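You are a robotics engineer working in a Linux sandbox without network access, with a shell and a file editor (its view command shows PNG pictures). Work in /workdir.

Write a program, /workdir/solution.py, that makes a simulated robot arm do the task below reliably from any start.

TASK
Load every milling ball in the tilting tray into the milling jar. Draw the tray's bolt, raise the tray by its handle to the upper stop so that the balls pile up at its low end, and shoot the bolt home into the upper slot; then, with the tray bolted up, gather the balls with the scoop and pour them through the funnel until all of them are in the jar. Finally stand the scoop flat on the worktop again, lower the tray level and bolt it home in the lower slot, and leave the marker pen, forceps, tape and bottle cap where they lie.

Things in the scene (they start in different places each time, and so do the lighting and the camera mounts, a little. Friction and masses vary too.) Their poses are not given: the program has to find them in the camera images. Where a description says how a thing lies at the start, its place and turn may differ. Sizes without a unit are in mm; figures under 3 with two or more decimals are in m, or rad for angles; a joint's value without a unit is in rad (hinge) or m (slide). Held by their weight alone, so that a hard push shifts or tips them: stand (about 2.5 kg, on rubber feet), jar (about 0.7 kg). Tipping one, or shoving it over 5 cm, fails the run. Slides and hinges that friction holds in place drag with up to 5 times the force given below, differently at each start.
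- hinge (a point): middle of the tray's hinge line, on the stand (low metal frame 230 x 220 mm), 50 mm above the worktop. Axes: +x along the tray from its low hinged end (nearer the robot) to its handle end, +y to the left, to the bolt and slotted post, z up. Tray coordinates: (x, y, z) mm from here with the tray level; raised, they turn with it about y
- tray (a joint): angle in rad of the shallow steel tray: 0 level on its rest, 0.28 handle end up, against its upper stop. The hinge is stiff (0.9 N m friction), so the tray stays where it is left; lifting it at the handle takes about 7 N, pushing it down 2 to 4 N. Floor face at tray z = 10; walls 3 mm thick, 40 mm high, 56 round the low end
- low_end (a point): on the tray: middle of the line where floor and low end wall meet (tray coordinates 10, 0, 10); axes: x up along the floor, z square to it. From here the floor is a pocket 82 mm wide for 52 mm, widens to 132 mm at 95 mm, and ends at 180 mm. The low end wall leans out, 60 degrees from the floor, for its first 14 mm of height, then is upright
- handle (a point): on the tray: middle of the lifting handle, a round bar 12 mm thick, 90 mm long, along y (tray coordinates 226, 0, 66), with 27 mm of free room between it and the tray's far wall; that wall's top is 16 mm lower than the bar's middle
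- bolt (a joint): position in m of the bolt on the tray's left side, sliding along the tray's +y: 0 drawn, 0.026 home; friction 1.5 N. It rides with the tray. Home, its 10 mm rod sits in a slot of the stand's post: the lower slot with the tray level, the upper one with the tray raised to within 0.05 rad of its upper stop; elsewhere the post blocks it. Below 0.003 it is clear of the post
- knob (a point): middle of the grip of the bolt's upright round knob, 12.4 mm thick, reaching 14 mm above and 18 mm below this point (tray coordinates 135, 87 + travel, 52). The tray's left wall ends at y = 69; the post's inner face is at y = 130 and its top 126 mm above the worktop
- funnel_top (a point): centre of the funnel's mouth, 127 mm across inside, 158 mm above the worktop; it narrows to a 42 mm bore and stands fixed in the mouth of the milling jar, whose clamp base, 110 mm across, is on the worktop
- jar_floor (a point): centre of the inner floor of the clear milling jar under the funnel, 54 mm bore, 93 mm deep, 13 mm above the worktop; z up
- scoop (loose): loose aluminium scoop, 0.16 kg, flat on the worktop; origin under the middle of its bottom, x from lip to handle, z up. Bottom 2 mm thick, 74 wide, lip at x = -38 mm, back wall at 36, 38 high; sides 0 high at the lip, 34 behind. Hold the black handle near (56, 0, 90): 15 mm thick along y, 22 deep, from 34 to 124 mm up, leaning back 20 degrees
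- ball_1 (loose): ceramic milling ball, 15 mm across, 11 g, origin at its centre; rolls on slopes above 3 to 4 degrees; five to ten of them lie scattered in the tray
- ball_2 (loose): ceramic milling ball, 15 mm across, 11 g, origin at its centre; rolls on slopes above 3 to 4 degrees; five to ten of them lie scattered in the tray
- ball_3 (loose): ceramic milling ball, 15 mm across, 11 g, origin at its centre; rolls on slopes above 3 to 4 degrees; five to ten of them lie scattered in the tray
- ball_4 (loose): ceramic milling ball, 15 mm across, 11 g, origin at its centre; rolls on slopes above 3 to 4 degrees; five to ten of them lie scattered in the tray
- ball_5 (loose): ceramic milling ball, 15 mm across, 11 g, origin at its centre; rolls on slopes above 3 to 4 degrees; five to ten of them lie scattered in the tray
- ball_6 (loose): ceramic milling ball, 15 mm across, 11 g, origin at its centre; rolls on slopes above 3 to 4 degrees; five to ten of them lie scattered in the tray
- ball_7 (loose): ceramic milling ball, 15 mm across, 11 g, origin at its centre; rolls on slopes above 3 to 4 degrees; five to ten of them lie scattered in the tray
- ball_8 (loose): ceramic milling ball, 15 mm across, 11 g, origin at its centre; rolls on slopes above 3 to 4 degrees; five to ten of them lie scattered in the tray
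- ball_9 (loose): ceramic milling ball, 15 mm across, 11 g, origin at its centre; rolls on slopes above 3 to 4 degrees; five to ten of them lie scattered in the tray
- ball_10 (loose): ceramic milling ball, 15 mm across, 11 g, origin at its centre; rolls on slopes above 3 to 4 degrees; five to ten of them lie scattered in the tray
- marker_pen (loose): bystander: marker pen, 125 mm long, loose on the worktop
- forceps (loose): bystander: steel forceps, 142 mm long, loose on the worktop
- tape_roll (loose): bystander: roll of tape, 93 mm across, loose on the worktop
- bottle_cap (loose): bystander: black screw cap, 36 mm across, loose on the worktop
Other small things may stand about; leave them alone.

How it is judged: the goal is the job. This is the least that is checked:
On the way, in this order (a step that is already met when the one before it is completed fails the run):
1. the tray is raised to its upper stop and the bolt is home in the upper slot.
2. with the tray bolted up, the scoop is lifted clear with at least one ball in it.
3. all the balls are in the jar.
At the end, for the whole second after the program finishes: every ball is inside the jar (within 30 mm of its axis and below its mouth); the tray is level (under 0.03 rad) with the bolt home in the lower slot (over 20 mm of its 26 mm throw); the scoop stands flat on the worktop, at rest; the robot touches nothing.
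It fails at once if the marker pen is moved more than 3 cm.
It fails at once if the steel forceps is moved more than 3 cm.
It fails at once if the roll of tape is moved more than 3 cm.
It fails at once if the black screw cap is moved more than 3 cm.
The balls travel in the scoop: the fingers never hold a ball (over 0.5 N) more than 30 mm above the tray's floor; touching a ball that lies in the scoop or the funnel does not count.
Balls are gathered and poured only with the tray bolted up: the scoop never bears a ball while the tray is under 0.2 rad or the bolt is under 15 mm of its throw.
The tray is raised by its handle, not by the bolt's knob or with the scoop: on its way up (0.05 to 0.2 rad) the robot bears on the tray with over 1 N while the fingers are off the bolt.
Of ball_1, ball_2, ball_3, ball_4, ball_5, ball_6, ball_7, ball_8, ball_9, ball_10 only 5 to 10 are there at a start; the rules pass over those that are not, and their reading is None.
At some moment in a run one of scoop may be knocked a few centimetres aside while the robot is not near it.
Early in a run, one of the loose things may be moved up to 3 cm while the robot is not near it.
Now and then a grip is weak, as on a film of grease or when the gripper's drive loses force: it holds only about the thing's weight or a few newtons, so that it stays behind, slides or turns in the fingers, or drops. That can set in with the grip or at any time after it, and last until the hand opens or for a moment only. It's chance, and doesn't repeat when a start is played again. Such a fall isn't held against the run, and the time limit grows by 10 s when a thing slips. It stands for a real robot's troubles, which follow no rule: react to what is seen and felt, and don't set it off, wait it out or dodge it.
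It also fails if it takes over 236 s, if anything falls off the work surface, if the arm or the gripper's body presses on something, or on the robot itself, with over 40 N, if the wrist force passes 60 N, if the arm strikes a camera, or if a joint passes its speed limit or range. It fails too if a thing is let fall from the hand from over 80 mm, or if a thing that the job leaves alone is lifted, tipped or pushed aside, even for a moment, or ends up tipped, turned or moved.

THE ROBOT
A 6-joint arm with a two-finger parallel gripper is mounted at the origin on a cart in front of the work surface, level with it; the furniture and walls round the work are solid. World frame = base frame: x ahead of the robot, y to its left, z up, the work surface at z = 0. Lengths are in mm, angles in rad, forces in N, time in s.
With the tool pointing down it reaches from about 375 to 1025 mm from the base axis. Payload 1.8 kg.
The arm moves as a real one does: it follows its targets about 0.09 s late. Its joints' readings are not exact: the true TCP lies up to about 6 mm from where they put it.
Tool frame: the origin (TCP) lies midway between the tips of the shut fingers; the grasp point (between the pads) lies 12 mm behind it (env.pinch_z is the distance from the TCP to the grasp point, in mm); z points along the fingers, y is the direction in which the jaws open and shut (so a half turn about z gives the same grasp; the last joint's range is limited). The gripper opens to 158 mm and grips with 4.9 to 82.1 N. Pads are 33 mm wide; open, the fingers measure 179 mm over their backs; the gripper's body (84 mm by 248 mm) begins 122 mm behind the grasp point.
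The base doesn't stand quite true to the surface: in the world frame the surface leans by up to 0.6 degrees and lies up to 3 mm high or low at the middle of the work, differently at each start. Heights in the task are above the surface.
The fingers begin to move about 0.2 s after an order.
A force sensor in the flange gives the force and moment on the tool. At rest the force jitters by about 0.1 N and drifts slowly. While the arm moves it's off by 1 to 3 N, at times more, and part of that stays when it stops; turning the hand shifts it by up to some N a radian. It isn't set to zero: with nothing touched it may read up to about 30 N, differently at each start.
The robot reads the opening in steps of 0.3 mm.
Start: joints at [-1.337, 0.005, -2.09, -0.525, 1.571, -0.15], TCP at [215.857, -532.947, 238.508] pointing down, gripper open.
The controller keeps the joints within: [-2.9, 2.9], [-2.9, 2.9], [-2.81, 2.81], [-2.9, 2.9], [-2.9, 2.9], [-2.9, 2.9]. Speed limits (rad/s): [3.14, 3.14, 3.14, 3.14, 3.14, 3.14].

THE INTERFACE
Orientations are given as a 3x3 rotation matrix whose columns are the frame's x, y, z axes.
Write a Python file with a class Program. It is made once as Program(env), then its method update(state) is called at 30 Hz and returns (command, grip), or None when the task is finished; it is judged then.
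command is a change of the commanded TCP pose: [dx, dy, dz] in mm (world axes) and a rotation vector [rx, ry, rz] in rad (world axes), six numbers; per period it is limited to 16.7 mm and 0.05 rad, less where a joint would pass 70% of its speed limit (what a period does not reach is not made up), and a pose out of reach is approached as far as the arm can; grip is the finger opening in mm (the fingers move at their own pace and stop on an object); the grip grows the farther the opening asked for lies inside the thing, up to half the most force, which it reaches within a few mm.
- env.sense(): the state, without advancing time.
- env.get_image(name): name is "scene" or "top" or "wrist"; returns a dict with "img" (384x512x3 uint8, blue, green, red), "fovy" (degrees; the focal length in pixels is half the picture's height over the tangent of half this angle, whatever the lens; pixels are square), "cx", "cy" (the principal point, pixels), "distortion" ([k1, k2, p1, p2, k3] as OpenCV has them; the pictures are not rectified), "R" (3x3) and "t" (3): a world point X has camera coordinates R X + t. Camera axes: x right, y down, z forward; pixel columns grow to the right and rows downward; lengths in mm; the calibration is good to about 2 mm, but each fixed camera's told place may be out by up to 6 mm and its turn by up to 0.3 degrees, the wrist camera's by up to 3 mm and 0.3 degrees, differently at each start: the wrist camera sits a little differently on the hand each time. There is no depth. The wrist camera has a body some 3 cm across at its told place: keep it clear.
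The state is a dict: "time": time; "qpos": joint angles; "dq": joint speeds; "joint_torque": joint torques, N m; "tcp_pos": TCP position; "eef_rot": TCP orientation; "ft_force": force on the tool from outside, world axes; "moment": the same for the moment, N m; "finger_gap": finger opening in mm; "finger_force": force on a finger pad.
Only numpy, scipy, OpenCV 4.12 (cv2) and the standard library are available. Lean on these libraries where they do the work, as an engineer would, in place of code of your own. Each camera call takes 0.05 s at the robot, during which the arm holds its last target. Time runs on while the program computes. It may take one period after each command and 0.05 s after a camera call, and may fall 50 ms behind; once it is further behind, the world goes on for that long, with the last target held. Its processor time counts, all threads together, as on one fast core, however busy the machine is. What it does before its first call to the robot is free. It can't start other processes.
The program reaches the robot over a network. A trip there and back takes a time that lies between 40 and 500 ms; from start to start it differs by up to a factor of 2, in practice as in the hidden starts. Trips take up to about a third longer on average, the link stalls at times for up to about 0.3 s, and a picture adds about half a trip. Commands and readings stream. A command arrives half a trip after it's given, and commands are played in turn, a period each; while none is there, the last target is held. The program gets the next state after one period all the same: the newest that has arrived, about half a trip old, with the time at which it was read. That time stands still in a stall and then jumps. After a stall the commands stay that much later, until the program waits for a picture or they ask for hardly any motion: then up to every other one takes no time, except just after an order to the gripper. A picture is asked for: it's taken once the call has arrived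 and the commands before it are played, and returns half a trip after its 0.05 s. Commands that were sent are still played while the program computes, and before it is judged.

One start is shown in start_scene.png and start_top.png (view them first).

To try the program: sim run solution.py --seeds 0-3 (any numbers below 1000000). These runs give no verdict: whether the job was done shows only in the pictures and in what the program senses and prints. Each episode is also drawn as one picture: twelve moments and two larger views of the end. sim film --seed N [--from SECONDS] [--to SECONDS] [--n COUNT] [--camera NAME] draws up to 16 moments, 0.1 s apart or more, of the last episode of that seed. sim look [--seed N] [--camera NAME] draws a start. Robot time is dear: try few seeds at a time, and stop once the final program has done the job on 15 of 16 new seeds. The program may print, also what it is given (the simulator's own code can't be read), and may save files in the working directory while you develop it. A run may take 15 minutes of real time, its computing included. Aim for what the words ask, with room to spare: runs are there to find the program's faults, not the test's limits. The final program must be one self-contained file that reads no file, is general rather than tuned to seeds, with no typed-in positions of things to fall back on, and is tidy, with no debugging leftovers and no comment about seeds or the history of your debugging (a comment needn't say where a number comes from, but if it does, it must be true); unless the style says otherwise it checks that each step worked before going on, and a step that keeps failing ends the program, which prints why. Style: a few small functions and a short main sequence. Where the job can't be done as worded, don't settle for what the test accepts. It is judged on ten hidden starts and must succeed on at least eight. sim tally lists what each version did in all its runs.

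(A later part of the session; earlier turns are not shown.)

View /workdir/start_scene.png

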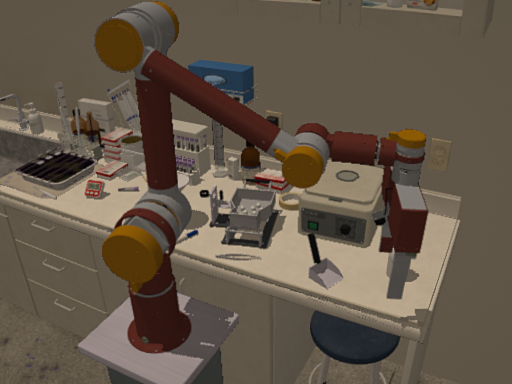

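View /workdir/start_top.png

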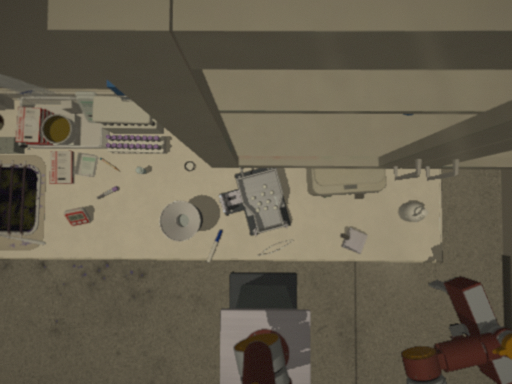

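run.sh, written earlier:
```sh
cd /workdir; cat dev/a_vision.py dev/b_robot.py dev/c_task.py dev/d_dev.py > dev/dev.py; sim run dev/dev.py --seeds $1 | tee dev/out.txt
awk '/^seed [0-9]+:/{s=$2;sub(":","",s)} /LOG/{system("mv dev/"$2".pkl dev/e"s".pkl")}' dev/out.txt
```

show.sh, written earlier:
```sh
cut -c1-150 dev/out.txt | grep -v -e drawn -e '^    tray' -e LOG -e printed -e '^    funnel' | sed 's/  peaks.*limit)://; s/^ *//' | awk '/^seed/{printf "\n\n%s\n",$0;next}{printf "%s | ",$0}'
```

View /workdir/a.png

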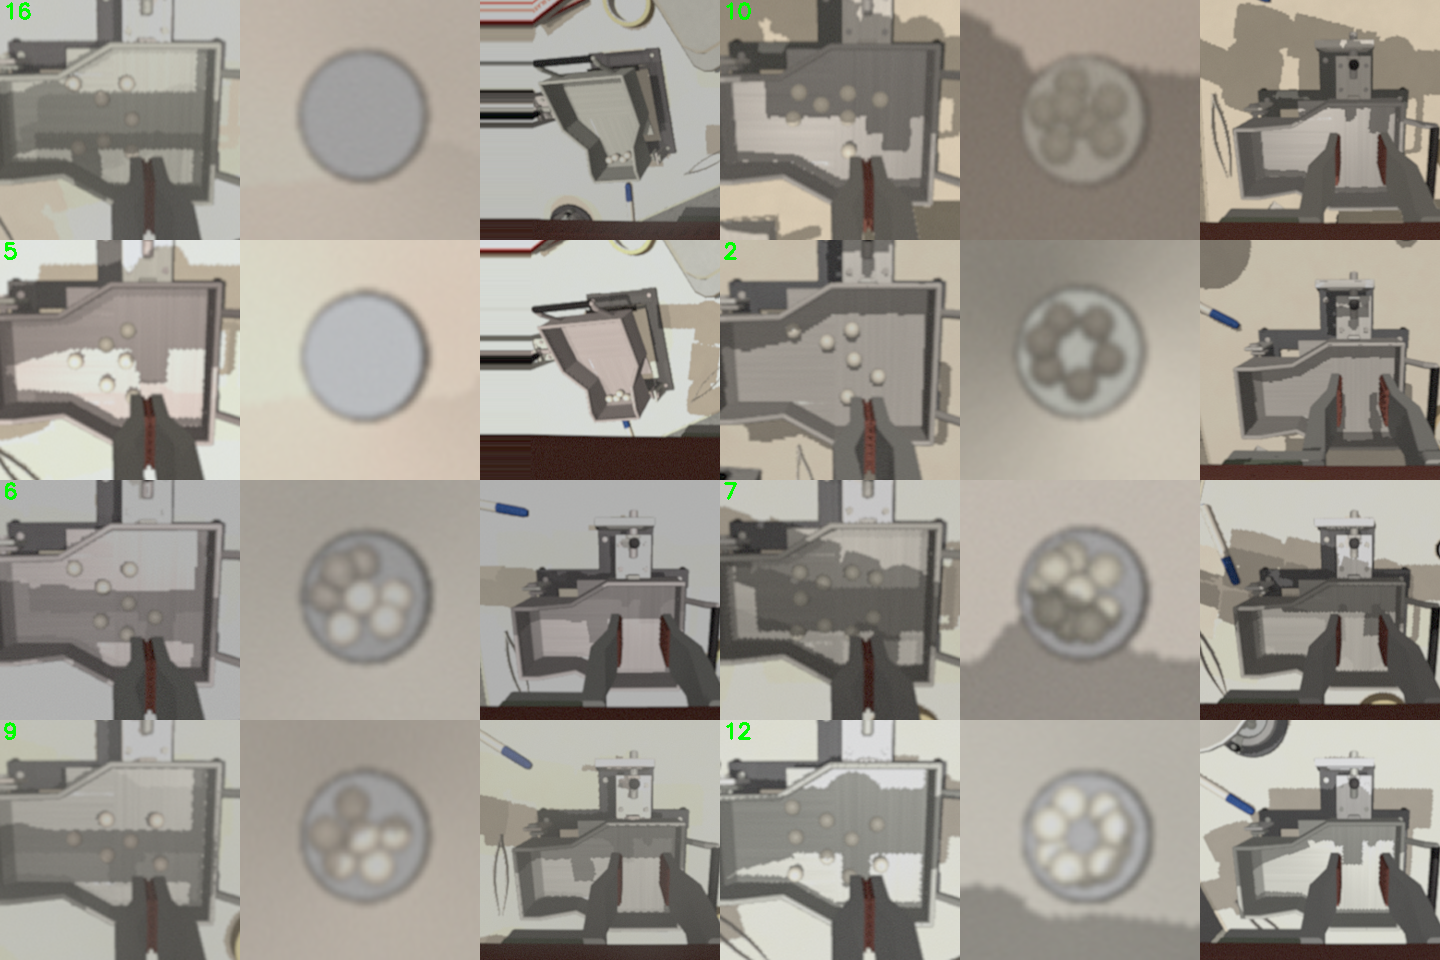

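```bash
cd /workdir; ls dev; wc -l dev/*.py; cat dev/a_vision.py
```

```bash
cd /workdir; cat dev/b_robot.py; cat dev/t5.py dev/d_dev.py dev/run.sh dev/show.sh dev/ver.py
```

```bash
cd /workdir; cat dev/c_task.py
```

```text
a_vision.py
b_robot.py
base.py
bundle.py
c_task.py
d_dev.py
dev.py
e0.pkl
e10.pkl
e11.pkl
e12.pkl
e16.pkl
e2.pkl
e20.pkl
e22.pkl
e23.pkl
e25.pkl
e28.pkl
e3.pkl
e4.pkl
e5.pkl
e6.pkl
e7.pkl
e8.pkl
e9.pkl
hb.py
kin.py
mont.py
out.txt
p0.pkl
p0.py
p1.pkl
p1.py
p2.py
plot.py
run.sh
s1.pkl
s11.pkl
s17.pkl
s20.pkl
s23.pkl
s25.pkl
s6.pkl
s8.pkl
show.sh
t1.py
t10.py
t11.py
t12.py
t2.py
t3.py
t4.py
t5.py
t6.py
t7.py
t8.py
t9.py
tri.py
v0.py
v1.py
v2.py
ver.py
vis.py
   372 dev/a_vision.py
   128 dev/b_robot.py
    27 dev/base.py
    50 dev/bundle.py
   457 dev/c_task.py
    24 dev/d_dev.py
   981 dev/dev.py
    24 dev/hb.py
    23 dev/kin.py
     7 dev/mont.py
    11 dev/p0.py
    41 dev/p1.py
    34 dev/p2.py
    19 dev/plot.py
    25 dev/t1.py
    21 dev/t10.py
    13 dev/t11.py
     7 dev/t12.py
     9 dev/t2.py
    11 dev/t3.py
     9 dev/t4.py
    15 dev/t5.py
    18 dev/t6.py
    10 dev/t7.py
     9 dev/t8.py
     7 dev/t9.py
    23 dev/tri.py
    18 dev/v0.py
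    42 dev/v1.py
    47 dev/v2.py
     9 dev/ver.py
    51 dev/vis.py
  2542 total
"""Load the milling balls from the tilting tray into the jar.

Lengths are in mm, angles in rad; a pose is a 4x4 matrix. Every step is a
generator that yields one command per control period.
"""
from collections import deque

import cv2
import numpy as np
from numpy.linalg import inv, norm
from scipy.optimize import least_squares
from scipy.spatial.transform import Rotation

cv2.setNumThreads(1)


class Failed(Exception):
    """A step could not be completed."""


# ---------------------------------------------------------------- geometry

def pose(xyz=(0, 0, 0), yaw=0.0, pitch=0.0, roll=0.0):
    return frame(Rotation.from_euler("ZYX", (yaw, pitch, roll)).as_matrix(), xyz)


def frame(rotation, xyz):
    T = np.eye(4)
    T[:3, :3], T[:3, 3] = rotation, xyz
    return T


def shift(x=0.0, y=0.0, z=0.0):
    return frame(np.eye(3), (x, y, z))


def down(xyz, yaw=0.0):
    """Tool pose with the fingers pointing down and the camera on the side given by yaw."""
    return pose(xyz, yaw, roll=np.pi)


def apply(T, points):
    return np.asarray(points, float) @ T[:3, :3].T + T[:3, 3]


def heading(T):
    return np.arctan2(T[1, 0], T[0, 0])


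def azimuth(T):
    return np.arctan2(T[1, 3], T[0, 3])


def wrap(angle):
    return (angle + np.pi) % (2 * np.pi) - np.pi


def turn_between(A, B):
    return Rotation.from_matrix(B[:3, :3] @ A[:3, :3].T).as_rotvec()


def circle(radius, z=0.0, count=16):
    a = np.linspace(0, 2 * np.pi, count + 1)
    return np.c_[radius * np.cos(a), radius * np.sin(a), np.full_like(a, z)]


def box(xs, ys, zs):
    return np.array([(x, y, z) for x in xs for y in ys for z in zs], float)


def rounded(corners, radius):
    """Points on the surface of a convex body grown by `radius`."""
    ways = np.array([way for way in box((-1, 0, 1), (-1, 0, 1), (-1, 0, 1)) if way.any()])
    return (corners[:, None] + radius * ways / norm(ways, axis=1, keepdims=True)).reshape(-1, 3)


# A model is a list of outlines: ("dark", corners of a convex dark body),
# ("rim", polyline that is brighter on its outer side) or ("edge", any polyline).
TRAY_UP = 0.28
BOLT_THROW = 26.0
FUNNEL_HEIGHT = 158.0
HINGE_HEIGHT = 50.0
BAR = ("dark", apply(pose((226, 0, 66), roll=np.pi / 2), np.r_[circle(6, -44.5), circle(6, 44.5)]))
BAR_FROM_LEFT = ("dark", np.minimum(BAR[1], (np.inf, 43, np.inf)))  # its bracket hides the near end
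KNOB = ("dark", np.r_[circle(6, 34), circle(6, 64), circle(4.5, 66)] + (135, 87, 0))
TRAY_RIM = [("rim", np.array([(105, 66, 50), (190, 66, 50), (190, -66, 50), (105, -66, 50.0)])),
            ("rim", np.array([(62, -41, 66), (2, -41, 66), (2, 41, 66), (62, 41, 66.0)]))]
SCOOP_GRIP = pose((56, 0, 90), pitch=np.radians(20))  # z along the handle
SCOOP_HANDLE = ("dark", apply(SCOOP_GRIP, rounded(box((-5.5, 5.5), (-2, 2), (-54.5, 30.2)), 5.5)))
SCOOP_RIM = ("edge", np.array([(-38, 37, 1), (37, 36, 35), (37, -36, 35), (-38, -37, 1), (-38, 37, 1.0)]))
FUNNEL_RIM = ("edge", circle(65, count=48))
PADS = [("dark", box((-14, 18), (y,), (-3.5, -51))) for y in (-79.4, 78.6)]  # as they show in the picture


# ------------------------------------------------------------------ vision

class View:
    """One wrist picture, with the tool pose it was taken from."""

    def __init__(self, shot, tool, mount, gap):
        self.colour = shot["img"].astype(np.float32)
        self.focal = len(self.colour) / 2 / np.tan(np.radians(shot["fovy"]) / 2)
        self.centre = np.array([shot["cx"], shot["cy"]])
        self.k1 = shot["distortion"][0]
        self.tool = tool
        self.from_world = inv(tool @ mount)
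        self.log = np.log(cv2.GaussianBlur(self.colour[..., 1], (0, 0), 0.8) + 10)
        self.free = np.ones(self.log.shape, np.uint8)  # what the hand does not hide
        self.free[285:] = 0
        pad = np.r_[box((-17.5, 17.5), (-1, 9), (0,)), box((-17.5, 17.5), (-1, 10), (-50,))]
        root = np.r_[pad[4:], box((-17.5, 17.5), (0, 20), (-75, -135))]
        for part in (pad, root):
            for side in (-1, 1):
                outline = self.project(apply(tool, (part + (0, gap / 2, 0)) * (1, side, 1)))
                cv2.fillConvexPoly(self.free, cv2.convexHull(outline.round().astype(np.int32)), 0)

    def project(self, points):
        p = apply(self.from_world, points)
        p = p[..., :2] / p[..., 2:]
        bulge = 1 + self.k1 * np.minimum((p ** 2).sum(-1, keepdims=True), 3)
        return self.focal * p * bulge + self.centre

    def scale(self, points):
        """Pixels per mm at the given points."""
        return self.focal / apply(self.from_world, points)[..., 2]

    def sees(self, pixels):
        return sample(self.free, pixels, cv2.INTER_NEAREST) > 0


def sample(image, pixels, interpolation=cv2.INTER_LINEAR):
    blocks = np.array_split(pixels.astype(np.float32), len(pixels) // 30000 + 1)
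    return np.concatenate([cv2.remap(image, block, None, interpolation) for block in blocks])


def match_outline(view, T, outline, reach, masked):
    """Look for the picture's edge up to `reach` pixels either side of an outline.

    Returns the matched model points, their normals in the picture, the edges'
    places along those normals, and how many points were in sight.
    """
    kind, corners = outline
    pixels = view.project(apply(T, corners))
    if kind == "dark":
        order = cv2.convexHull(pixels.astype(np.float32), returnPoints=False)[:, 0]
        corners, pixels = corners[np.r_[order, order[0]]], pixels[np.r_[order, order[0]]]
    sides = np.diff(pixels, axis=0)
    length = np.r_[0, np.cumsum(norm(sides, axis=1))]
    at = np.arange(0.01, length[-1], 2.0)
    points = np.transpose([np.interp(at, length, c) for c in corners.T])
    along = sides[np.searchsorted(length, at) - 1]
    along /= norm(along, axis=1, keepdims=True)
    normal = along[:, ::-1] * (1, -1)
    start = view.project(apply(T, points))
    steps = np.arange(-reach - 2, reach + 2.1, 0.5)
    grid = start[:, None] + steps[:, None] * normal[:, None]
    profile = sum(sample(view.colour, grid + k * along[:, None], cv2.INTER_CUBIC) for k in (-1, 0, 1)) / 3
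    rise = profile[:, 5:-3] - profile[:, 3:-5]
    steps = steps[4:-4]
    rise = norm(rise, axis=2) / np.sqrt(3) if kind == "edge" else rise[..., 1]
    merit = rise * np.exp(-0.5 * (steps / reach) ** 2)
    if kind != "edge":
        merit = merit / (profile[:, :-8, 1] + 10) ** 2
    best = merit[:, 1:-1].argmax(1) + 1
    rows = np.arange(len(best))
    for _ in range(2):
        best = np.clip(best + np.argmax([rise[rows, best + k] for k in (-1, 0, 1)], 0) - 1, 1, len(steps) - 2)
    a, b, c = (rise[rows, best + k] for k in (-1, 0, 1))
    offset = steps[best] + 0.25 * (a - c) / np.minimum(a - 2 * b + c, -1e-3)
    offset += {"dark": 0.55, "rim": 0.3, "edge": 0}[kind]  # blur lets the bright side spread
    seen = view.sees(grid[:, 4:-4]).all(1) | (not masked)
    good = seen & (b > 3) & (b >= a) & (b >= c)
    return points[good], normal[good], ((start * normal).sum(1) + offset)[good], seen.sum()


def fit(views, model, guess, spread, reaches=(6, 3, 2), masked=True):
    """Fit a model's pose to the pictures' edges.

    `spread` is the doubt in (x, y, z, yaw, pitch, roll), in the model's frame.
    Returns the pose and, for each outline, the share of it that matches.
    """
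    def placed(x):
        d = x * spread
        return guess @ pose(d[:3], *d[3:])

    def misses(T, view, points, normal, target, _):
        return (view.project(apply(T, points)) * normal).sum(1) - target

    def cost(x):
        T = placed(x)
        errors = np.concatenate([misses(T, *m) for group in matches for m in group])
        soft = reach / 4
        return np.r_[np.sign(errors) * soft * np.sqrt(np.log1p((errors / soft) ** 2)), 2 * x]

    x = np.zeros(6)
    for reach in reaches:
        matches = [[(v, *match_outline(v, placed(x), outline, reach, masked)) for v in views]
                   for outline in model]
        x = least_squares(cost, x, max_nfev=8).x
    T = placed(x)
    return T, [sum((abs(misses(T, *m)) < 1.2).sum() for m in group) / max(sum(m[4] for m in group), 10)
               for group in matches]


def rod_score(view, a, b, radius):
    """How much the picture looks like a dark rod, for many pairs of end points."""
    margin = (radius * view.scale((a + b) / 2) + 2.5)[:, None, None]
    a, b = view.project(a)[:, None], view.project(b)[:, None]
    along = (b - a) / (norm(b - a, axis=2, keepdims=True) + 1e-6)
    axis = a + (b - a) * np.linspace(0, 1, 7)[:, None]
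    across = along[..., ::-1] * (1, -1) * margin
    around = np.concatenate([axis + across, axis - across, a - along * margin, b + along * margin], 1)
    inside = sample(view.log, axis)
    level = (inside.mean(1) + inside.max(1)) / 2
    contrast = np.clip(sample(view.log, around) - level[:, None], -0.5, 1.0).mean(1)
    return np.where(view.sees(axis).all(1), contrast - 0.15, 0)


def search_rods(views, rods, places, height, count):
    """Likeliest upright poses of a thing made of dark rods; `places` are for its first rod's middle."""
    middle = np.mean(rods[0][:2], 0)
    places = np.c_[places, np.full(len(places), height + middle[2])]
    votes = np.zeros(len(places))
    for view in views:
        pixels = view.project(places)[:, None]
        lighter = cv2.dilate(view.log, np.ones((25, 25), np.uint8))
        dark = (view.log < np.percentile(view.log[view.free > 0], 8)) & (view.log < lighter - 0.4)
        votes += (view.sees(pixels) * (1.5 * sample(dark.astype(np.float32), pixels) - 0.5))[:, 0]
    places = places[np.argsort(-votes)[:1500]]
    yaws = np.arange(0, 2 * np.pi, 0.1)
    scores = []
    for yaw in yaws:
        turn = pose(yaw=yaw)
        origins = places - apply(turn, middle)
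        scores.append(sum(rod_score(view, origins + apply(turn, a), origins + apply(turn, b), radius)
                          for view in views for a, b, radius in rods))
    scores = np.array(scores)
    found = []
    while len(found) < count and scores.max() > 0.1:
        i, j = np.unravel_index(scores.argmax(), scores.shape)
        found.append(pose(places[j], yaws[i]) @ shift(*-middle))
        scores[np.ix_(abs(wrap(yaws - yaws[i])) < 0.6, norm(places - places[j], axis=1) < 25)] = 0
    return found


def grid(xs, ys, step):
    return np.stack(np.meshgrid(np.arange(*xs, step), np.arange(*ys, step)), -1).reshape(-1, 2)


WORK_AREA = ((280, 860), (-620, 620))


def ring_slopes(view, image, centres, ring):
    """An image's slope (at most 1) on a ring about each centre: outwards and round."""
    slope = np.dstack([cv2.Sobel(image, -1, 1, 0), cv2.Sobel(image, -1, 0, 1)]) * view.free[..., None]
    slope /= np.hypot(norm(slope, axis=2, keepdims=True), 0.25)
    pixels = view.project(centres[:, None] + ring)
    outward = pixels - view.project(centres)[:, None]
    outward /= norm(outward, axis=2, keepdims=True)
    slope = sample(slope, pixels)
    return (slope * outward).sum(2), (slope * outward[..., ::-1] * (1, -1)).sum(2)


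def find_tray(views):
    rods = [((226, -40, 66), (226, 40, 66), 6), ((135, 111, 40), (135, 111, 60), 7)]
    for guess in search_rods(views, rods, grid(*WORK_AREA, 4), HINGE_HEIGHT + 2, 4):
        tray, match = fit(views, [BAR] + TRAY_RIM, guess, (15, 15, 5, 0.1, 0.005, 0.005), (9, 6, 3, 2))
        print('tray', np.round(match,2)) #D
        if match[0] > 0.6 and match[1] > 0.5:
            return tray
    raise Failed("the tray is not to be seen")


def split_tray(level, tray):
    """A measured tray pose as the level pose (the stand only slides on the worktop) and the angle."""
    angle = -turn_between(np.eye(4), inv(level) @ tray)[1]
    return shift(z=level[2, 3] - tray[2, 3]) @ tray @ pose(pitch=angle), angle


def find_bolt(view, tray):
    """The bolt's travel, roughly."""
    travels = np.arange(-3, BOLT_THROW + 4)
    ends = np.array([apply(tray, [(135, 87 + t, 44), (135, 87 + t, 62)]) for t in travels])
    return travels[rod_score(view, ends[:, 0], ends[:, 1], 6).argmax()]


def track_tray(view, level, angles):
    """From the bolt's side: the tray's level pose (the stand may have slid), its angle and the bolt's travel."""
    for angle in angles:
        tray, _ = fit([view], [BAR_FROM_LEFT], level @ pose(pitch=-angle), (4, 4, 0.05, 0.02, 1e-5, 1e-5), (8, 4, 2))
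        travel = find_bolt(view, tray)
        for _ in range(2):
            knob, _ = fit([view], [KNOB], tray @ shift(y=travel), (4, 6, 0.05, 1e-5, 1e-5, 1e-5), (5, 3, 2))
            travel = (inv(tray) @ knob)[1, 3]
            model = [BAR_FROM_LEFT, ("dark", KNOB[1] + (0, travel, 0))]
            tray, match = fit([view], model, tray, (4, 4, 0.05, 0.02, 0.05, 1e-5), (4, 2))
        print('track',round(split_tray(level,tray)[1],3),(inv(level)@tray)[:2,3],'travel',round(travel,1),np.round(match,2)) #D
        if min(match) > 0.65 and norm((tray - level)[:3, 3]) < 8:
            return *split_tray(level, tray), travel
    raise Failed("the tray's handle and the bolt's knob are not to be seen")


def find_scoop(views, places, height):
    rods = [(*apply(SCOOP_GRIP, [(0, 0, -52), (0, 0, 28)]), 11)]
    best = (0.0, None)
    for guess in search_rods(views, rods, places, height, 8):
        scoop, _ = fit(views, [SCOOP_HANDLE], guess, (8, 8, 0.5, 0.2, 0.002, 0.002), (6, 3))
        scoop, match = fit(views, [SCOOP_HANDLE, SCOOP_RIM], scoop, (3, 3, 1, 0.05, 0.002, 0.002), (3, 2))
        merit = 0.7 * match[0] + 0.3 * match[1]
        if merit > best[0]:
            best = (merit, scoop)
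        if merit > 0.75:
            break
    if best[1] is not None:print('scoop',round(best[0],2),best[1][:3,3],round(heading(best[1]),2)) #D
    return best[1] if best[0] > 0.55 else None


def find_funnel(views, height):
    places = grid(*WORK_AREA, 5)
    places = np.c_[places, np.full(len(places), height + FUNNEL_HEIGHT)]
    slopes = (ring_slopes(view, view.log, places, circle(65, count=20)[1:]) for view in views)
    score = sum((outward ** 2 - 2 * round_ ** 2).mean(1) for outward, round_ in slopes)
    funnel, match = fit(views, [FUNNEL_RIM], shift(*places[score.argmax()]), (8, 8, 3, 1e-4, 0.002, 0.002))
    print('funnel', funnel[:3,3], score.max(), score[norm(places-places[score.argmax()],axis=1)>30].max(), match) #D
    if match[0] < 0.6:
        raise Failed("the funnel is not to be seen")
    return shift(*funnel[:3, 3])


def ball_score(view, centres):
    """Near 1 where the picture shows a ball: a round spot that is brighter or yellower than the steel."""
    blue, green, red = cv2.split(cv2.GaussianBlur(view.colour, (0, 0), 1.1) + 10)
    yellow = 3 * np.log((red + green) / blue)
    scores = []
    for image, radius in ((view.log, 5.5), (view.log, 7.3), (yellow, 7.0)):
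        ring = circle(radius, count=24)[1:] @ view.from_world[:3, :3]
        outward, round_ = ring_slopes(view, image, centres, ring)
        scores.append(np.clip(-outward - 1.2 * abs(round_), -0.1, 0.6).mean(1) / 0.6)
    return np.max(scores, 0)


def find_balls(view, tray):
    """Places across the tray of what may be balls at its low end wall, and the best one's score."""
    places = grid((11.5, 17), (-35, 36), 1)
    score = ball_score(view, apply(tray, np.c_[places, np.full(len(places), 17.5)]))
    found, best = [], score.max()
    while score.max() > 0.75 * best > 0:
        found.append(places[score.argmax(), 1])
        score[abs(places[:, 1] - found[-1]) < 12] = -1
    print('balls',found,round(float(best),2)) #D
    return found, best


def funnel_is_blocked(view, funnel):
    """Whether a ball sits in the funnel's throat; the view is too slanted to show those in the jar."""
    places = box(np.arange(-26, 27), np.arange(-26, 27), (-45, -35))
    print('throat',ball_score(view, apply(funnel, places[norm(places[:, :2], axis=1) < 26])).max()) #D
    return ball_score(view, apply(funnel, places[norm(places[:, :2], axis=1) < 26])).max() > 0.85


def handle_ends(view, last=(-20, 30)):
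    """Picture rows, counted from the fingertips, of the low and top ends of the gripped scoop's handle."""
    column, row = view.project(view.tool[:3, 3]).round().astype(int)
    strip = view.log[:, column - 5:column + 4].mean(1)
    rise = np.gradient(strip)
    rows = np.arange(row - 6, row - 60, -1)
    edges = rows[(rise[rows] < -0.11) & (rise[rows] < rise[rows - 1])]
    low = (edges[0] if len(edges) else rows[-1]) - row
    # The top end is sought only near where the low end puts it: sheen on the handle can fake it.
    top = np.clip(round(last[1] + 2.3 * (low - last[0])), -20, 50)
    near = rise[row + top - 7:row + top + 8]
    return np.array([low, top - 7 + near.argmax() if near.max() > 0.11 else top])
```

```text


# ------------------------------------------------------------------- robot

PERIOD = 1 / 30


def blend(A, B, s):
    turned = Rotation.from_rotvec(s * turn_between(A, B)).as_matrix() @ A[:3, :3]
    return frame(turned, A[:3, 3] + s * (B[:3, 3] - A[:3, 3]))


class Robot:
    """Motion, touch and picture primitives."""

    def __init__(self, env):
        self.env = env
        self.forces = deque(maxlen=8)
        self.state, self.stale = env.sense(), 0
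        self.read(self.state)
        self.target = self.tool
        self.opening = self.state["finger_gap"]
        self.told_mount = self.mount = None
        self.delay = 0.3  # from giving a command to reading its effect

    def read(self, state):
        self.stale = self.stale + 1 if state["time"] == self.state["time"] else 0
        self.state = state
        self.tool = frame(state["eef_rot"], state["tcp_pos"])
        self.forces.append(np.array(state["ft_force"]))

    def force(self, count=8):
        return np.mean(list(self.forces)[-count:], 0)

    def command(self, target):
        step = np.r_[target[:3, 3] - self.target[:3, 3], turn_between(self.target, target)]
        self.target = target
        return step, self.opening

    def wait(self, seconds):
        for _ in range(round(seconds / PERIOD)):
            yield self.command(self.target)

    def settle(self, seconds=0.25):
        yield from self.wait(self.delay + seconds)
        while self.stale > 1:
            yield self.command(self.target)

    def follow(self, path, seconds):
        """Run smoothly along path(0..1), more slowly than asked if the controller's limits need it."""
        A, B = path(0.45), path(0.55)
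        seconds = max(seconds, 18 * norm((B - A)[:3, 3]) / 450, 18 * norm(turn_between(A, B)) / 1.35)
        count = max(round(seconds / PERIOD), 4)
        for s in np.arange(1, count + 1) / count:
            yield self.command(path(s - 0.8 * np.sin(2 * np.pi * s) / (2 * np.pi)))

    def move(self, goal, speed=250.0, spin=0.75):
        """Straight move; speed (mm/s) and spin (rad/s) are mean rates."""
        start = self.target
        distance = norm(goal[:3, 3] - start[:3, 3])
        turn = turn_between(start, goal)
        swing = distance + 300 * norm(turn[:2])  # tilting the tool swings the wrist
        seconds = max(distance / speed, norm(turn) / spin, np.sqrt(swing / 200))
        yield from self.follow(lambda s: blend(start, goal, s), seconds)

    def creep(self, path, seconds, stop):
        """Go along path(0..1) at an even pace until stop(); returns whether it stopped."""
        for s in np.linspace(0, 1, max(round(seconds / PERIOD), 2)):
            while self.stale > 1:
                yield self.command(self.target)
            yield self.command(path(s))
            if stop():
                return True
        return False

    def touch(self, direction, distance, limit=3.0, speed=7.0):
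        """Creep until something pushes back; returns the tool's pose there, or None."""
        start, direction = self.target, np.asarray(direction, float)
        felt = self.resisted(direction, limit)
        if (yield from self.creep(lambda s: shift(*direction * distance * s) @ start, distance / speed, felt)):
            return self.tool
        return None

    def resisted(self, direction, limit):
        """A test for the force against `direction` having grown by `limit` from now."""
        zero = self.force()
        return lambda: (zero - self.force(3)) @ direction > limit

    def set_fingers(self, opening):
        """Order an opening and wait until the fingers are there or have closed on something."""
        closing = opening < self.state["finger_gap"]
        self.opening = opening
        for _ in range(round((self.delay + 1.2) / PERIOD)):
            yield self.command(self.target)
            if abs(self.state["finger_gap"] - opening) < 2 or closing and self.state["finger_force"] > 4:
                break
        yield from self.wait(0.15)

    def holds(self, width):
        return -3.5 < self.state["finger_gap"] - width < 1.5 and self.state["finger_force"] > 12

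    def let_go(self, opening):
        """Take the strain off the arm first, so that it does not spring aside."""
        yield from self.settle(0.1)
        yield from self.move(self.tool)
        yield from self.set_fingers(opening)

    def shoot(self):
        before = self.env.sense()["time"]
        shot = self.env.get_image("wrist")
        self.read(self.env.sense())
        self.delay += 0.3 * ((self.state["time"] - before) / 1.5 + 0.09 - self.delay)
        return shot, inv(frame(shot["R"], shot["t"]))

    def look(self):
        yield from self.wait(0.3)
        shot, camera = self.shoot()
        return View(shot, camera @ inv(self.told_mount), self.mount, self.state["finger_gap"])

    def calibrate(self):
        """Find the camera's true seat on the hand from the open fingers' pads. The arm must be still."""
        shot, camera = self.shoot()
        self.told_mount = inv(self.tool) @ camera
        view = View(shot, np.eye(4), self.told_mount, self.state["finger_gap"])
        pads, match = fit([view], PADS, np.eye(4), (2, 2, 2, 0.003, 0.003, 0.003), (5, 3, 2), masked=False)
        self.mount = inv(pads) @ self.told_mount
        if min(match) < 0.4:
            raise Failed("the wrist camera does not see the finger pads")
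import sys;sys.path.insert(0,'dev')
from t1 import *
def load(s):
    log,im=pickle.load(open(f'dev/e{s}.pkl','rb'));return log,im,[View(c,c['tool'],c['mount'],c['gap']) for c in im]
def dots(I,v,T,model,s,reach=3):
    for o in model:
        P,n,d,_=match_outline(v,T,o,reach,True);p=v.project(apply(T,P));q=p+n*(d-(p*n).sum(1))[:,None]
        for u in q:cv2.circle(I,tuple(((u+.5)*s-.5).round().astype(int).tolist()),1,(0,0,255),-1)
    return I
if __name__=='__main__':
  out=[]
  for s in(0,8,20):
    log,im,V=load(s);T=im[4]['job']['level'];M=[BAR]+TRAY_RIM
    out.append(np.hstack([dots(draw(V[i],[(T,M)],3),V[i],T,M,3)[150:900,300:1250] for i in(4,5)]))
  cv2.imwrite('a.png',np.vstack(out))

import pickle as _pk,traceback as _tb
np.set_printoptions(precision=3,suppress=True,linewidth=160,legacy='1.25')
_P=Program;_V=View;_views=[]
class View(_V):
    def __init__(s,shot,tool,mount,gap):
        _V.__init__(s,shot,tool,mount,gap);_views.append(dict(shot,tool=tool,mount=mount,gap=gap,time=_me.robot.state['time'],job={k:np.copy(v) for k,v in vars(_me.job).items() if isinstance(v,(np.ndarray,float,int))} if hasattr(_me,'job') else {}))
class Program(_P):
    def __init__(s,env):
        global _me;_me=s;_P.__init__(s,env);s.job=s.steps.gi_frame.f_locals['self'];s.steps=_more(s,s.steps);s.log=[];s.name='r%d'%abs(s.robot.state['ft_force'][0]*1e4);print('LOG',s.name)
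    def update(s,st):
        s.log.append((st,s.robot.target[:3,3].copy(),s.robot.target[:3,:3].copy()))
        try:c=_P.update(s,st)
        except Exception:print(_tb.format_exc());c=None
        if c is None or len(s.log)%150==0:_pk.dump((s.log,_views),open('/workdir/dev/%s.pkl'%s.name,'wb'))
        return c

def _more(s,steps):
    try:yield from steps
    except Failed as e:print('STOPPED',e)
    r=s.robot;print('END',r.state['time'])
    if r.state['finger_force']>1:return
    r.opening=0;F=s.job.funnel;a=azimuth(F)
    yield from s.job.travel_to(pose(yaw=a)@down((max(norm(F[:2,3])-77,372),-10*0,230)));yield from r.look()
cd /workdir; cat dev/a_vision.py dev/b_robot.py dev/c_task.py dev/d_dev.py > dev/dev.py; sim run dev/dev.py --seeds $1 | tee dev/out.txt
awk '/^seed [0-9]+:/{s=$2;sub(":","",s)} /LOG/{system("mv dev/"$2".pkl dev/e"s".pkl")}' dev/out.txt
cut -c1-150 dev/out.txt | grep -v -e drawn -e '^    tray' -e LOG -e printed -e '^    funnel' | sed 's/  peaks.*limit)://; s/^ *//' | awk '/^seed/{printf "\n\n%s\n",$0;next}{printf "%s | ",$0}'
import sys;sys.path.insert(0,'dev')
from t5 import *
out=[]
for s in eval(sys.argv[1]):
    log,im,V=load(s);j=im[-1]['job'];G=lambda I:(255*(I.clip(0,255)/255)**.7).astype('uint8')
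    def crop(v,p,w):
        u=v.project(p);return G(cv2.resize(cv2.getRectSubPix(v.colour,(w,w),tuple(map(float,u))),(240,240),interpolation=cv2.INTER_CUBIC))
    I=np.hstack([crop(V[6],apply(im[7]["job"]["level"],(110,0,10)),180),crop(V[-1],apply(j['funnel'],(0,0,-120)),64),crop(V[-2],apply(j['level'],(90,40,10)),260)]);cv2.putText(I,str(s),(3,18),0,.7,(0,255,0),2);out.append(I)
out+=[out[0]*0]*(len(out)%2);cv2.imwrite('a.png',np.vstack([np.hstack(out[i:i+2]) for i in range(0,len(out),2)]))
```

```text


# -------------------------------------------------------------------- task

TRIES = 4
ROUNDS = 7
TRAVEL_HEIGHT = 260.0
DOWN = np.array([0, 0, -1.0])
HAND_ON_TRAY = down((0, 0, 0), np.pi / 2)  # jaws along the tray, camera on the bolt's side
PINCH = 11.5  # from the grasp point to the fingertips
CARRY_TILT = -0.16  # the scoop's tilt is positive with its lip down
DIG_TILT = 0.1  # to the tray's floor
ENTRY = 74.0  # where along the tray the lip is set down, clear of the pile


def at_height(T, height):
    return frame(T[:3, :3], (T[0, 3], T[1, 3], height))


def pickup_pose(place, tray):
    """How the scoop must stand for a grip on its handle's front and back.

    The hand then leans with the handle, so the handle points away from the tray
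    and from the back of the bench, as far as the wrist can follow.
    """
    side = np.sign(place[1] - tray[1, 3])
    for yaw in side * (np.pi / 2 + np.linspace(0.6, -0.5, 23)):
        if norm(apply(pose(place, yaw), (164, 0, 0))[:2]) > 420:
            break
    return pose(place, yaw)


class Job:
    def __init__(self, robot):
        self.robot = robot
        self.worktop = 0.0  # its height
        self.level, self.angle, self.travel = None, 0.0, 0.0  # the tray's pose when level, its angle, the bolt
        self.funnel = None  # pose of its mouth
        self.scoop = self.scoop_home = None  # its pose at rest; the clear spot where it stood at first
        self.hold = self.seat = None  # the tool in the scoop's frame; the handle's ends in the picture

    def run(self):
        yield from self.survey()
        yield from self.measure_tray()
        yield from self.slide_bolt(0)
        yield from self.tilt_tray(TRAY_UP)
        yield from self.slide_bolt(BOLT_THROW)
        yield from self.load_jar()
        yield from self.check_funnel()
        yield from self.look_at_tray([TRAY_UP - 0.05])
        yield from self.slide_bolt(0)
        yield from self.tilt_tray(0)
        yield from self.slide_bolt(BOLT_THROW)
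        yield from self.robot.move(at_height(self.robot.target, TRAVEL_HEIGHT))
        yield from self.robot.settle()
        print("Done: the tray is empty and bolted level, and the scoop is back on the worktop.")

    # -- getting about and finding things

    def travel_to(self, goal):
        """Up, across and down, clear of everything on the bench."""
        robot = self.robot
        height = max(TRAVEL_HEIGHT, goal[2, 3])
        if robot.target[2, 3] < height - 15:
            yield from robot.move(at_height(robot.target, height))
        yield from robot.move(at_height(goal, height))
        yield from robot.move(goal)

    def sweep(self, stations):
        """Pictures from high above, at the given bearings and distances from the base."""
        self.robot.opening = 0
        views = []
        for bearing, reach in stations:
            yield from self.robot.move(pose(yaw=bearing) @ down((reach, 0, 320)))
            views.append((yield from self.robot.look()))
        return views

    def beside_tray(self):
        places = grid(*WORK_AREA, 4)
        x, y, _ = apply(inv(self.level), np.c_[places, np.zeros(len(places))]).T
        return places[(abs(x - 150) > 150) | (abs(y) > 70)]

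    def survey(self):
        robot = self.robot
        yield from robot.wait(0.2)
        robot.calibrate()
        views = yield from self.sweep([(-0.7, 470), (-0.25, 450), (0.2, 510), (0.72, 530)])
        self.level = find_tray(views)
        self.worktop = self.level[2, 3] - HINGE_HEIGHT
        self.funnel = find_funnel(views, self.worktop)
        self.scoop = self.scoop_home = find_scoop(views, self.beside_tray(), self.worktop)
        yield from robot.settle(0.1)
        robot.target = robot.tool  # the first reading was off the controller's target, as the arm sagged

    # -- tray and bolt

    @property
    def tray(self):
        return self.level @ pose(pitch=-self.angle)

    def on_tray(self, x, y, z):
        return self.tray @ shift(x, y, z) @ HAND_ON_TRAY

    def measure_tray(self):
        """Two close looks, then a touch on the handle for the height."""
        robot = self.robot
        views = []
        for station in (self.level @ down((70, 10, 150)), self.on_tray(130, -20, 130)):
            yield from robot.move(station)
            views.append((yield from robot.look()))
        self.level, _ = fit(views, [BAR] + TRAY_RIM, self.level, (5, 5, 3, 0.03, 0.003, 0.003))
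        yield from robot.move(self.on_tray(226, 20, 79))
        yield from robot.settle()
        contact = yield from robot.touch(DOWN, 14)
        if contact is None:
            raise Failed("the tray's handle is not where it was seen")
        print('level',self.level[:3,3],round(heading(self.level),2),np.round(_,2),'touch',round((inv(self.level) @ contact)[2, 3] - 72,1)) #D
        self.level = shift(z=(inv(self.level) @ contact)[2, 3] - 72) @ self.level
        self.worktop = self.level[2, 3] - HINGE_HEIGHT
        yield from robot.move(self.on_tray(226, 20, 100))
        yield from self.look_at_tray()

    def look_at_tray(self, other_angles=()):
        """Measure the stand's place, the tray's angle and the bolt's travel."""
        robot = self.robot
        robot.opening = 34
        station = self.on_tray(140, 35, 115)
        go = self.travel_to if robot.target[2, 3] > TRAVEL_HEIGHT - 15 else robot.move
        yield from go(station)
        view = yield from robot.look()
        self.level, self.angle, self.travel = track_tray(view, self.level, [self.angle, *other_angles])

    def push_bolt(self, way, stroke):
        """Most of the stroke briskly, the rest by feel, since the stand slides at little more force."""
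        robot = self.robot
        start, blocked = robot.target, robot.resisted(way, 14)

        def left():
            return stroke - (robot.tool - start)[:3, 3] @ way

        yield from robot.creep(lambda s: shift(*way * (stroke + 8) * s) @ start, (stroke + 8) / 18,
                               lambda: blocked() or left() < 3 + 18 * robot.delay)
        yield from robot.settle(0.05)
        if not blocked():
            yield from robot.touch(way, np.clip(left(), 0, 8) + 1.5, 2, 6)

    def slide_bolt(self, goal):
        robot = self.robot
        for _ in range(TRIES):
            raised = self.angle > TRAY_UP / 2
            # Only the knob's top is gripped, off centre, so that the pads clear the wall and the post.
            yield from robot.move(self.on_tray(135, 82 + self.travel, 85))
            yield from robot.move(self.on_tray(135, 82 + self.travel, 54), 60)
            yield from robot.set_fingers(5)
            # A slight upward slant keeps the raised tray against its stop.
            way = self.tray[:3, :3] @ (0, 1 if goal else -1, 0.06 * raised)
            yield from self.push_bolt(way, abs(goal - self.travel))
            yield from robot.let_go(34)
            yield from robot.move(robot.target @ shift(z=-30))
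            yield from self.look_at_tray()
            if self.travel > BOLT_THROW - 3 if goal else self.travel < 2:
                return
            if goal and self.travel < 8 and 0.02 < self.angle < TRAY_UP - 0.03:  # the post is in the way
                yield from self.tilt_tray(TRAY_UP * raised)
        raise Failed(f"the bolt stays at {self.travel:.0f} mm instead of {goal:.0f} mm")

    def tilt_tray(self, goal):
        robot = self.robot
        way = 1 if goal else -1

        def hand(angle):  # leaning a little towards the robot, away from the things at the back
            return self.level @ pose(pitch=-angle) @ pose((226, 0, 66), pitch=-0.12) @ shift(z=-14) @ HAND_ON_TRAY

        def hand_angle():
            x, _, z = apply(inv(self.level) @ robot.tool, (0, 0, -14))
            return np.arctan2(z, x) - np.arctan2(66, 226)

        for _ in range(TRIES):
            start = self.angle
            near = start + way * max(way * (goal - start) - 0.025, 0)
            yield from robot.move(hand(start) @ shift(z=-45))
            yield from robot.move(hand(start), 70)
            yield from robot.set_fingers(5)
            yield from robot.follow(lambda s: hand(start + s * (near - start)), abs(near - start) / 0.12)
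            yield from robot.settle(0.1)
            # The last bit goes by feel: 3 N more than it takes to lift the tray would rock the stand.
            at_stop = robot.resisted(way * (self.level @ pose(pitch=-goal))[:3, 2], 1.8)
            yield from robot.creep(lambda s: hand(near + way * 0.07 * s), 3.5,
                                   lambda: at_stop() or way * (hand_angle() - goal) > 0.004)
            print('hand angle',round(hand_angle(),3),at_stop()) #D
            yield from robot.move(hand(hand_angle()))
            yield from robot.let_go(34)
            yield from robot.move(robot.target @ shift(z=-45))
            self.angle = goal
            yield from self.look_at_tray(np.linspace(goal, start, 6)[1:])
            if way * (goal - self.angle) < 0.02:
                return
        raise Failed(f"the tray stays at {self.angle:.2f} rad instead of {goal:.2f} rad")

    # -- taking up and putting down the scoop

    def locate_scoop(self):
        """Find the scoop afresh from close by, since it may have been knocked aside."""
        robot = self.robot
        robot.opening = 0
        for sweeps_left in (True, False):
            if self.scoop is not None:
                reach = max(norm(self.scoop[:2, 3]) - 40, 400)
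                stations = [pose(yaw=azimuth(self.scoop)) @ down((reach, y, 240)) for y in (70, -70)]
                stations.sort(key=lambda T: norm((T - robot.target)[:2, 3]))
                yield from self.travel_to(stations[0])
                views = [(yield from robot.look())]
                yield from robot.move(stations[1])
                views.append((yield from robot.look()))
                self.scoop = find_scoop(views, grid((-160, 160), (-160, 160), 3) + self.scoop[:2, 3], self.worktop)
                if self.scoop is not None:
                    return
            if sweeps_left:
                yield from robot.move(at_height(robot.target, 300))
                views = yield from self.sweep([(0.9, 520), (0.5, 430), (0, 430), (-0.45, 520)])
                self.scoop = find_scoop(views, self.beside_tray(), self.worktop)
        raise Failed("the scoop is not to be seen standing on the worktop")

    def square_scoop(self):
        """Holding its handle by the sides, stand the scoop on its clear spot, turned for the firm grip."""
        robot, start = self.robot, self.scoop
        home = self.scoop_home
        if home is None or norm((home - start)[:2, 3]) > 110:
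            home = start
        goal = pickup_pose((*home[:2, 3], start[2, 3]), self.level)
        middle = azimuth(start) - 0.19  # the tool's heading with the last joint in mid range

        def wrist(flip):
            return wrap(np.array([heading(start), heading(goal)]) + flip - middle)

        flip = min((0, np.pi), key=lambda f: np.ptp(wrist(f)) + 10 * (abs(wrist(f)).max() > 2.55))
        turn = wrist(flip)[1] - wrist(flip)[0]
        hold = pose((56, 0, 90), pitch=-0.18) @ down((0, 0, -PINCH), flip)
        lifted = pose(goal[:3, 3] + (0, 0, 15), heading(start))
        robot.opening = 44
        yield from robot.move(at_height(start @ hold @ shift(z=-120), robot.target[2, 3]))
        yield from robot.move(start @ hold @ shift(z=-70))
        yield from robot.move(start @ hold, 90)
        yield from robot.set_fingers(8)
        yield from robot.move(shift(z=15) @ start @ hold)
        yield from robot.move(lifted @ hold, 80)
        yield from robot.follow(lambda s: lifted @ pose(yaw=s * turn) @ hold, 0.4 + abs(turn))
        yield from robot.settle(0.1)
        yield from robot.touch(DOWN, 17, speed=10)
        yield from robot.let_go(44)
        self.scoop = goal
        yield from robot.move(robot.target @ shift(z=-85))

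    def firm_grip(self):
        """The tool in the scoop's frame, gripping the handle's front and back with the camera outwards.

        The long pads then hold the scoop's tilt by their shape, and the camera sees its bowl.
        """
        return SCOOP_GRIP @ down((0, 0, -PINCH), -np.sign(heading(self.scoop)) * np.pi / 2)

    def scoop_stands(self):
        """Hover over the handle and check that the scoop stands where it was put."""
        yield from self.robot.move(self.scoop @ self.firm_grip() @ shift(x=-25, z=-85))
        view = yield from self.robot.look()
        model = [SCOOP_HANDLE, SCOOP_RIM]
        scoop, match = fit([view], model, self.scoop, (8, 8, 0.2, 0.004, 0.001, 0.001), (9, 5, 3, 2))
        turned = heading(inv(scoop) @ fit([view], model, scoop, (8, 8, 0.2, 0.2, 0.001, 0.001))[0])
        print('along',(inv(self.scoop)@scoop)[:2,3],round(turned,3),np.round(match,2)) #D
        if np.mean(match) < 0.55 or abs(turned) > 0.08:
            return False
        self.scoop = scoop
        return True

    def take_scoop(self):
        robot = self.robot
        for _ in range(TRIES):
            yield from self.locate_scoop()
            yield from self.square_scoop()
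            if not (yield from self.scoop_stands()):
                continue
            self.hold = self.firm_grip()
            yield from robot.move(self.scoop @ self.hold @ shift(z=-60))
            yield from robot.move(self.scoop @ self.hold, 80)
            yield from robot.set_fingers(12)
            self.seat = handle_ends((yield from robot.look()))
            print(robot.state['time'],'seat',self.seat,robot.state['finger_gap']) #D
            yield from robot.move(shift(z=20) @ robot.target)
            if self.grip_is_good((yield from robot.look())):
                return
            yield from self.put_scoop_down()
        raise Failed("the scoop cannot be picked up")

    def grip_is_good(self, view):
        """Check the grip by feel and sight, and follow the scoop if it has slid along the fingers."""
        ends = handle_ends(view, self.seat)
        moved = abs(ends - self.seat).max() > 3
        if moved or not self.robot.holds(22):print('SLIP',self.robot.state['time'],ends,self.robot.state['finger_gap'],self.robot.state['finger_force']) #D
        if moved:
            slid = (self.seat[1] - ends[1]) / 0.55  # the handle's top moves 0.55 pixels for each mm
            self.hold = self.hold @ shift(z=-np.clip(slid, -10, 45))
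            self.seat = ends
        return self.robot.holds(22) and not moved

    def put_scoop_down(self):
        robot = self.robot
        if robot.state["finger_gap"] < 13:  # it has fallen out
            return
        above = shift(z=12) @ self.scoop @ self.hold
        if norm((above - robot.target)[:2, 3]) > 30:
            yield from self.travel_to(shift(z=15) @ above)
        yield from robot.move(above)
        yield from robot.settle(0.1)
        yield from robot.touch(DOWN, 30, speed=9)
        print('put',round((robot.tool-self.scoop@self.hold)[2,3],1)) #D
        yield from robot.let_go(44)
        yield from robot.move(robot.target @ shift(z=-70))

    # -- the balls

    def lip_at(self, base, x, y, z, tilt):
        """Tool pose that puts the middle of the scoop's lip at a point of the frame `base`."""
        return base @ pose((x, y, z), pitch=-tilt) @ shift(x=38) @ self.hold

    def lip_in_tray(self):
        return apply(inv(self.tray) @ self.robot.tool @ inv(self.hold), (-38, 0, 0))

    def look_in_tray(self, round_):
        """The place to look from changes from round to round, and with it the hand's shadow."""
        aside = -55 * np.sign(self.hold[1, 0])
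        yield from self.travel_to(self.lip_at(self.tray, 80 + 25 * (round_ % 2), aside, 95, DIG_TILT))
        view = yield from self.robot.look()
        tray, match = fit([view], [BAR] + TRAY_RIM, self.tray, (0.7, 2, 0.05, 0.01, 0.04, 1e-5), (4, 3, 2))
        print('in tray',round(split_tray(self.level, tray)[1],3),(inv(self.level)@tray)[:2,3],np.round(match,2)) #D
        if match[0] > 0.6:
            self.level, self.angle = split_tray(self.level, tray)
        return view

    def slide_to_corner(self, y, unloaded):
        """Slide the lip down to the end wall, pressing lightly on the floor and yielding to the sides."""
        robot, tray = self.robot, self.tray
        x, z = ENTRY, self.lip_in_tray()[2]
        floor = z
        yield from robot.move(self.lip_at(tray, x, y, z, DIG_TILT))
        while x > -2:
            ahead, side, lift = (robot.force(3) - unloaded) @ tray[:3, :3]
            if robot.stale < 2:
                if x < 22 and ahead > 4:
                    break
                x -= PERIOD * np.interp(x, (16, 32, ENTRY - 8, ENTRY), (8, 28, 28, 8))
                y = np.clip(y + 0.5 * PERIOD * (side - np.clip(side, -1.5, 1.5)), -5, 5)
                z = np.clip(z + 0.25 * PERIOD * (lift - 2), floor - 3, floor + 4)
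            yield robot.command(self.lip_at(tray, x, y, z, DIG_TILT))
        yield from robot.settle(0.1)
        print(robot.state['time'],'floor',round(floor-10,1),'y',round(y,1),'corner',self.lip_in_tray()-(10,y,10)) #D
        return y

    def gather(self, y):
        """Slide the lip under the pile, then up the end wall until the balls have rolled back.

        Returns False, with the scoop empty and above the tray, if the grip gave way.
        """
        robot, tray = self.robot, self.tray
        above = self.lip_at(tray, ENTRY + 15, y, 85, DIG_TILT)
        yield from robot.move(above)
        yield from robot.move(self.lip_at(tray, ENTRY, y, 19, DIG_TILT), 90)
        yield from robot.settle()
        unloaded = robot.force()
        if (yield from robot.touch(-tray[:3, 2], 19, 1.8, 4.5)) is None:
            yield from robot.move(above)
            return False
        y = yield from self.slide_to_corner(y, unloaded)
        corner, _, floor = self.lip_in_tray()
        wall, back = min(corner, 13) - 5, CARRY_TILT - self.angle
        yield from robot.move(self.lip_at(tray, corner + 0.5, y, floor + 0.5, DIG_TILT))
        yield from robot.move(self.lip_at(tray, wall, y, floor + 15, DIG_TILT), 15)
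        yield from robot.follow(lambda s: self.lip_at(tray, wall, y, floor + 15 + 27 * s,
                                                      DIG_TILT + s * (back - DIG_TILT)), 2.2)
        yield from robot.wait(0.5)
        # Backing off below the rim lets a ball that is only riding on the edge drop into the tray.
        yield from robot.move(self.lip_at(tray, wall + 20, 0, floor + 44, back), 40)
        if self.grip_is_good((yield from robot.look())):
            yield from robot.move(self.lip_at(tray, wall + 12, 0, 108, back), 70)
            return True
        yield from robot.move(self.lip_at(tray, 55, 0, 45, DIG_TILT), spin=0.4)  # tip the balls back
        yield from robot.wait(0.8)
        yield from robot.move(self.lip_at(tray, ENTRY, 0, 85, DIG_TILT))
        return False

    def pour(self):
        """Carry the balls over and let them roll out slowly; returns whether the grip held."""
        robot = self.robot
        # The hand leans far back, so it draws in towards the robot and then leans along the bench.
        mouth = pose(self.funnel[:3, 3], 1.2 * np.sign(heading(self.scoop)))
        start, over = robot.target, self.lip_at(mouth, 22, 0, 38, CARRY_TILT)
        inward, up = max(start[0, 3] - 500, 0), over[2, 3] - start[2, 3]
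        yield from robot.follow(lambda s: shift(-inward * s ** 2, 0, up * s * (2 - s)) @ start, 0.7 + inward / 150)
        yield from robot.move(over, 170, 0.6)
        held = self.grip_is_good((yield from robot.look()))
        yield from robot.move(self.lip_at(mouth, 22, 0, 9, -0.05))
        yield from robot.follow(lambda s: self.lip_at(mouth, 22, 0, 9 - 3 * s, -0.05 + 0.3 * s), 2.0)
        yield from robot.move(self.lip_at(mouth, 20, 0, 3, 0.45), spin=0.3)
        yield from robot.wait(0.6)
        yield from robot.move(self.lip_at(mouth, 30, 0, 35, 0.35))
        return held

    def load_jar(self):
        yield from self.take_scoop()
        poured = doubted = False
        for round_ in range(ROUNDS):
            view = yield from self.look_in_tray(round_)
            balls, score = find_balls(view, self.tray)
            held = self.grip_is_good(view)
            if poured and score < (0.75 if doubted else 0.48):  # a doubtful spot is scooped once
                break
            aim = np.clip(np.mean(balls) / 10, -2.5, 2.5) if poured else 0.0
            held = held and (yield from self.gather(aim))
            if held:
                poured, doubted = True, poured and score < 0.75
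                held = yield from self.pour()
            if not held:
                yield from self.put_scoop_down()
                yield from self.take_scoop()
        else:
            raise Failed(f"balls remain in the tray after {ROUNDS} rounds")
        yield from self.put_scoop_down()
        if not (yield from self.scoop_stands()):
            yield from self.locate_scoop()

    def check_funnel(self):
        """See that no balls have jammed in the funnel, and prod them if they have."""
        robot = self.robot
        robot.opening = 0
        x, y, _ = self.funnel[:3, 3]
        station = down((max(x, 430), y + 230 * np.sign(self.level[1, 3] - y), TRAVEL_HEIGHT))
        for prods in range(TRIES):
            if prods:
                yield from self.travel_to(self.funnel @ down((0, 8 * (-1) ** prods, -10)))
                yield from robot.settle()
                yield from robot.touch(DOWN, 45, 4, 10)
            yield from self.travel_to(station)
            if not funnel_is_blocked((yield from robot.look()), self.funnel):
                return
        raise Failed("balls are stuck in the funnel")


class Program:
    def __init__(self, env):
        self.robot = Robot(env)
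        self.steps = Job(self.robot).run()

    def update(self, state):
        self.robot.read(state)
        try:
            return next(self.steps, None)
        except Failed as why:
            print(f"Stopped: {why}.")
            return None
```

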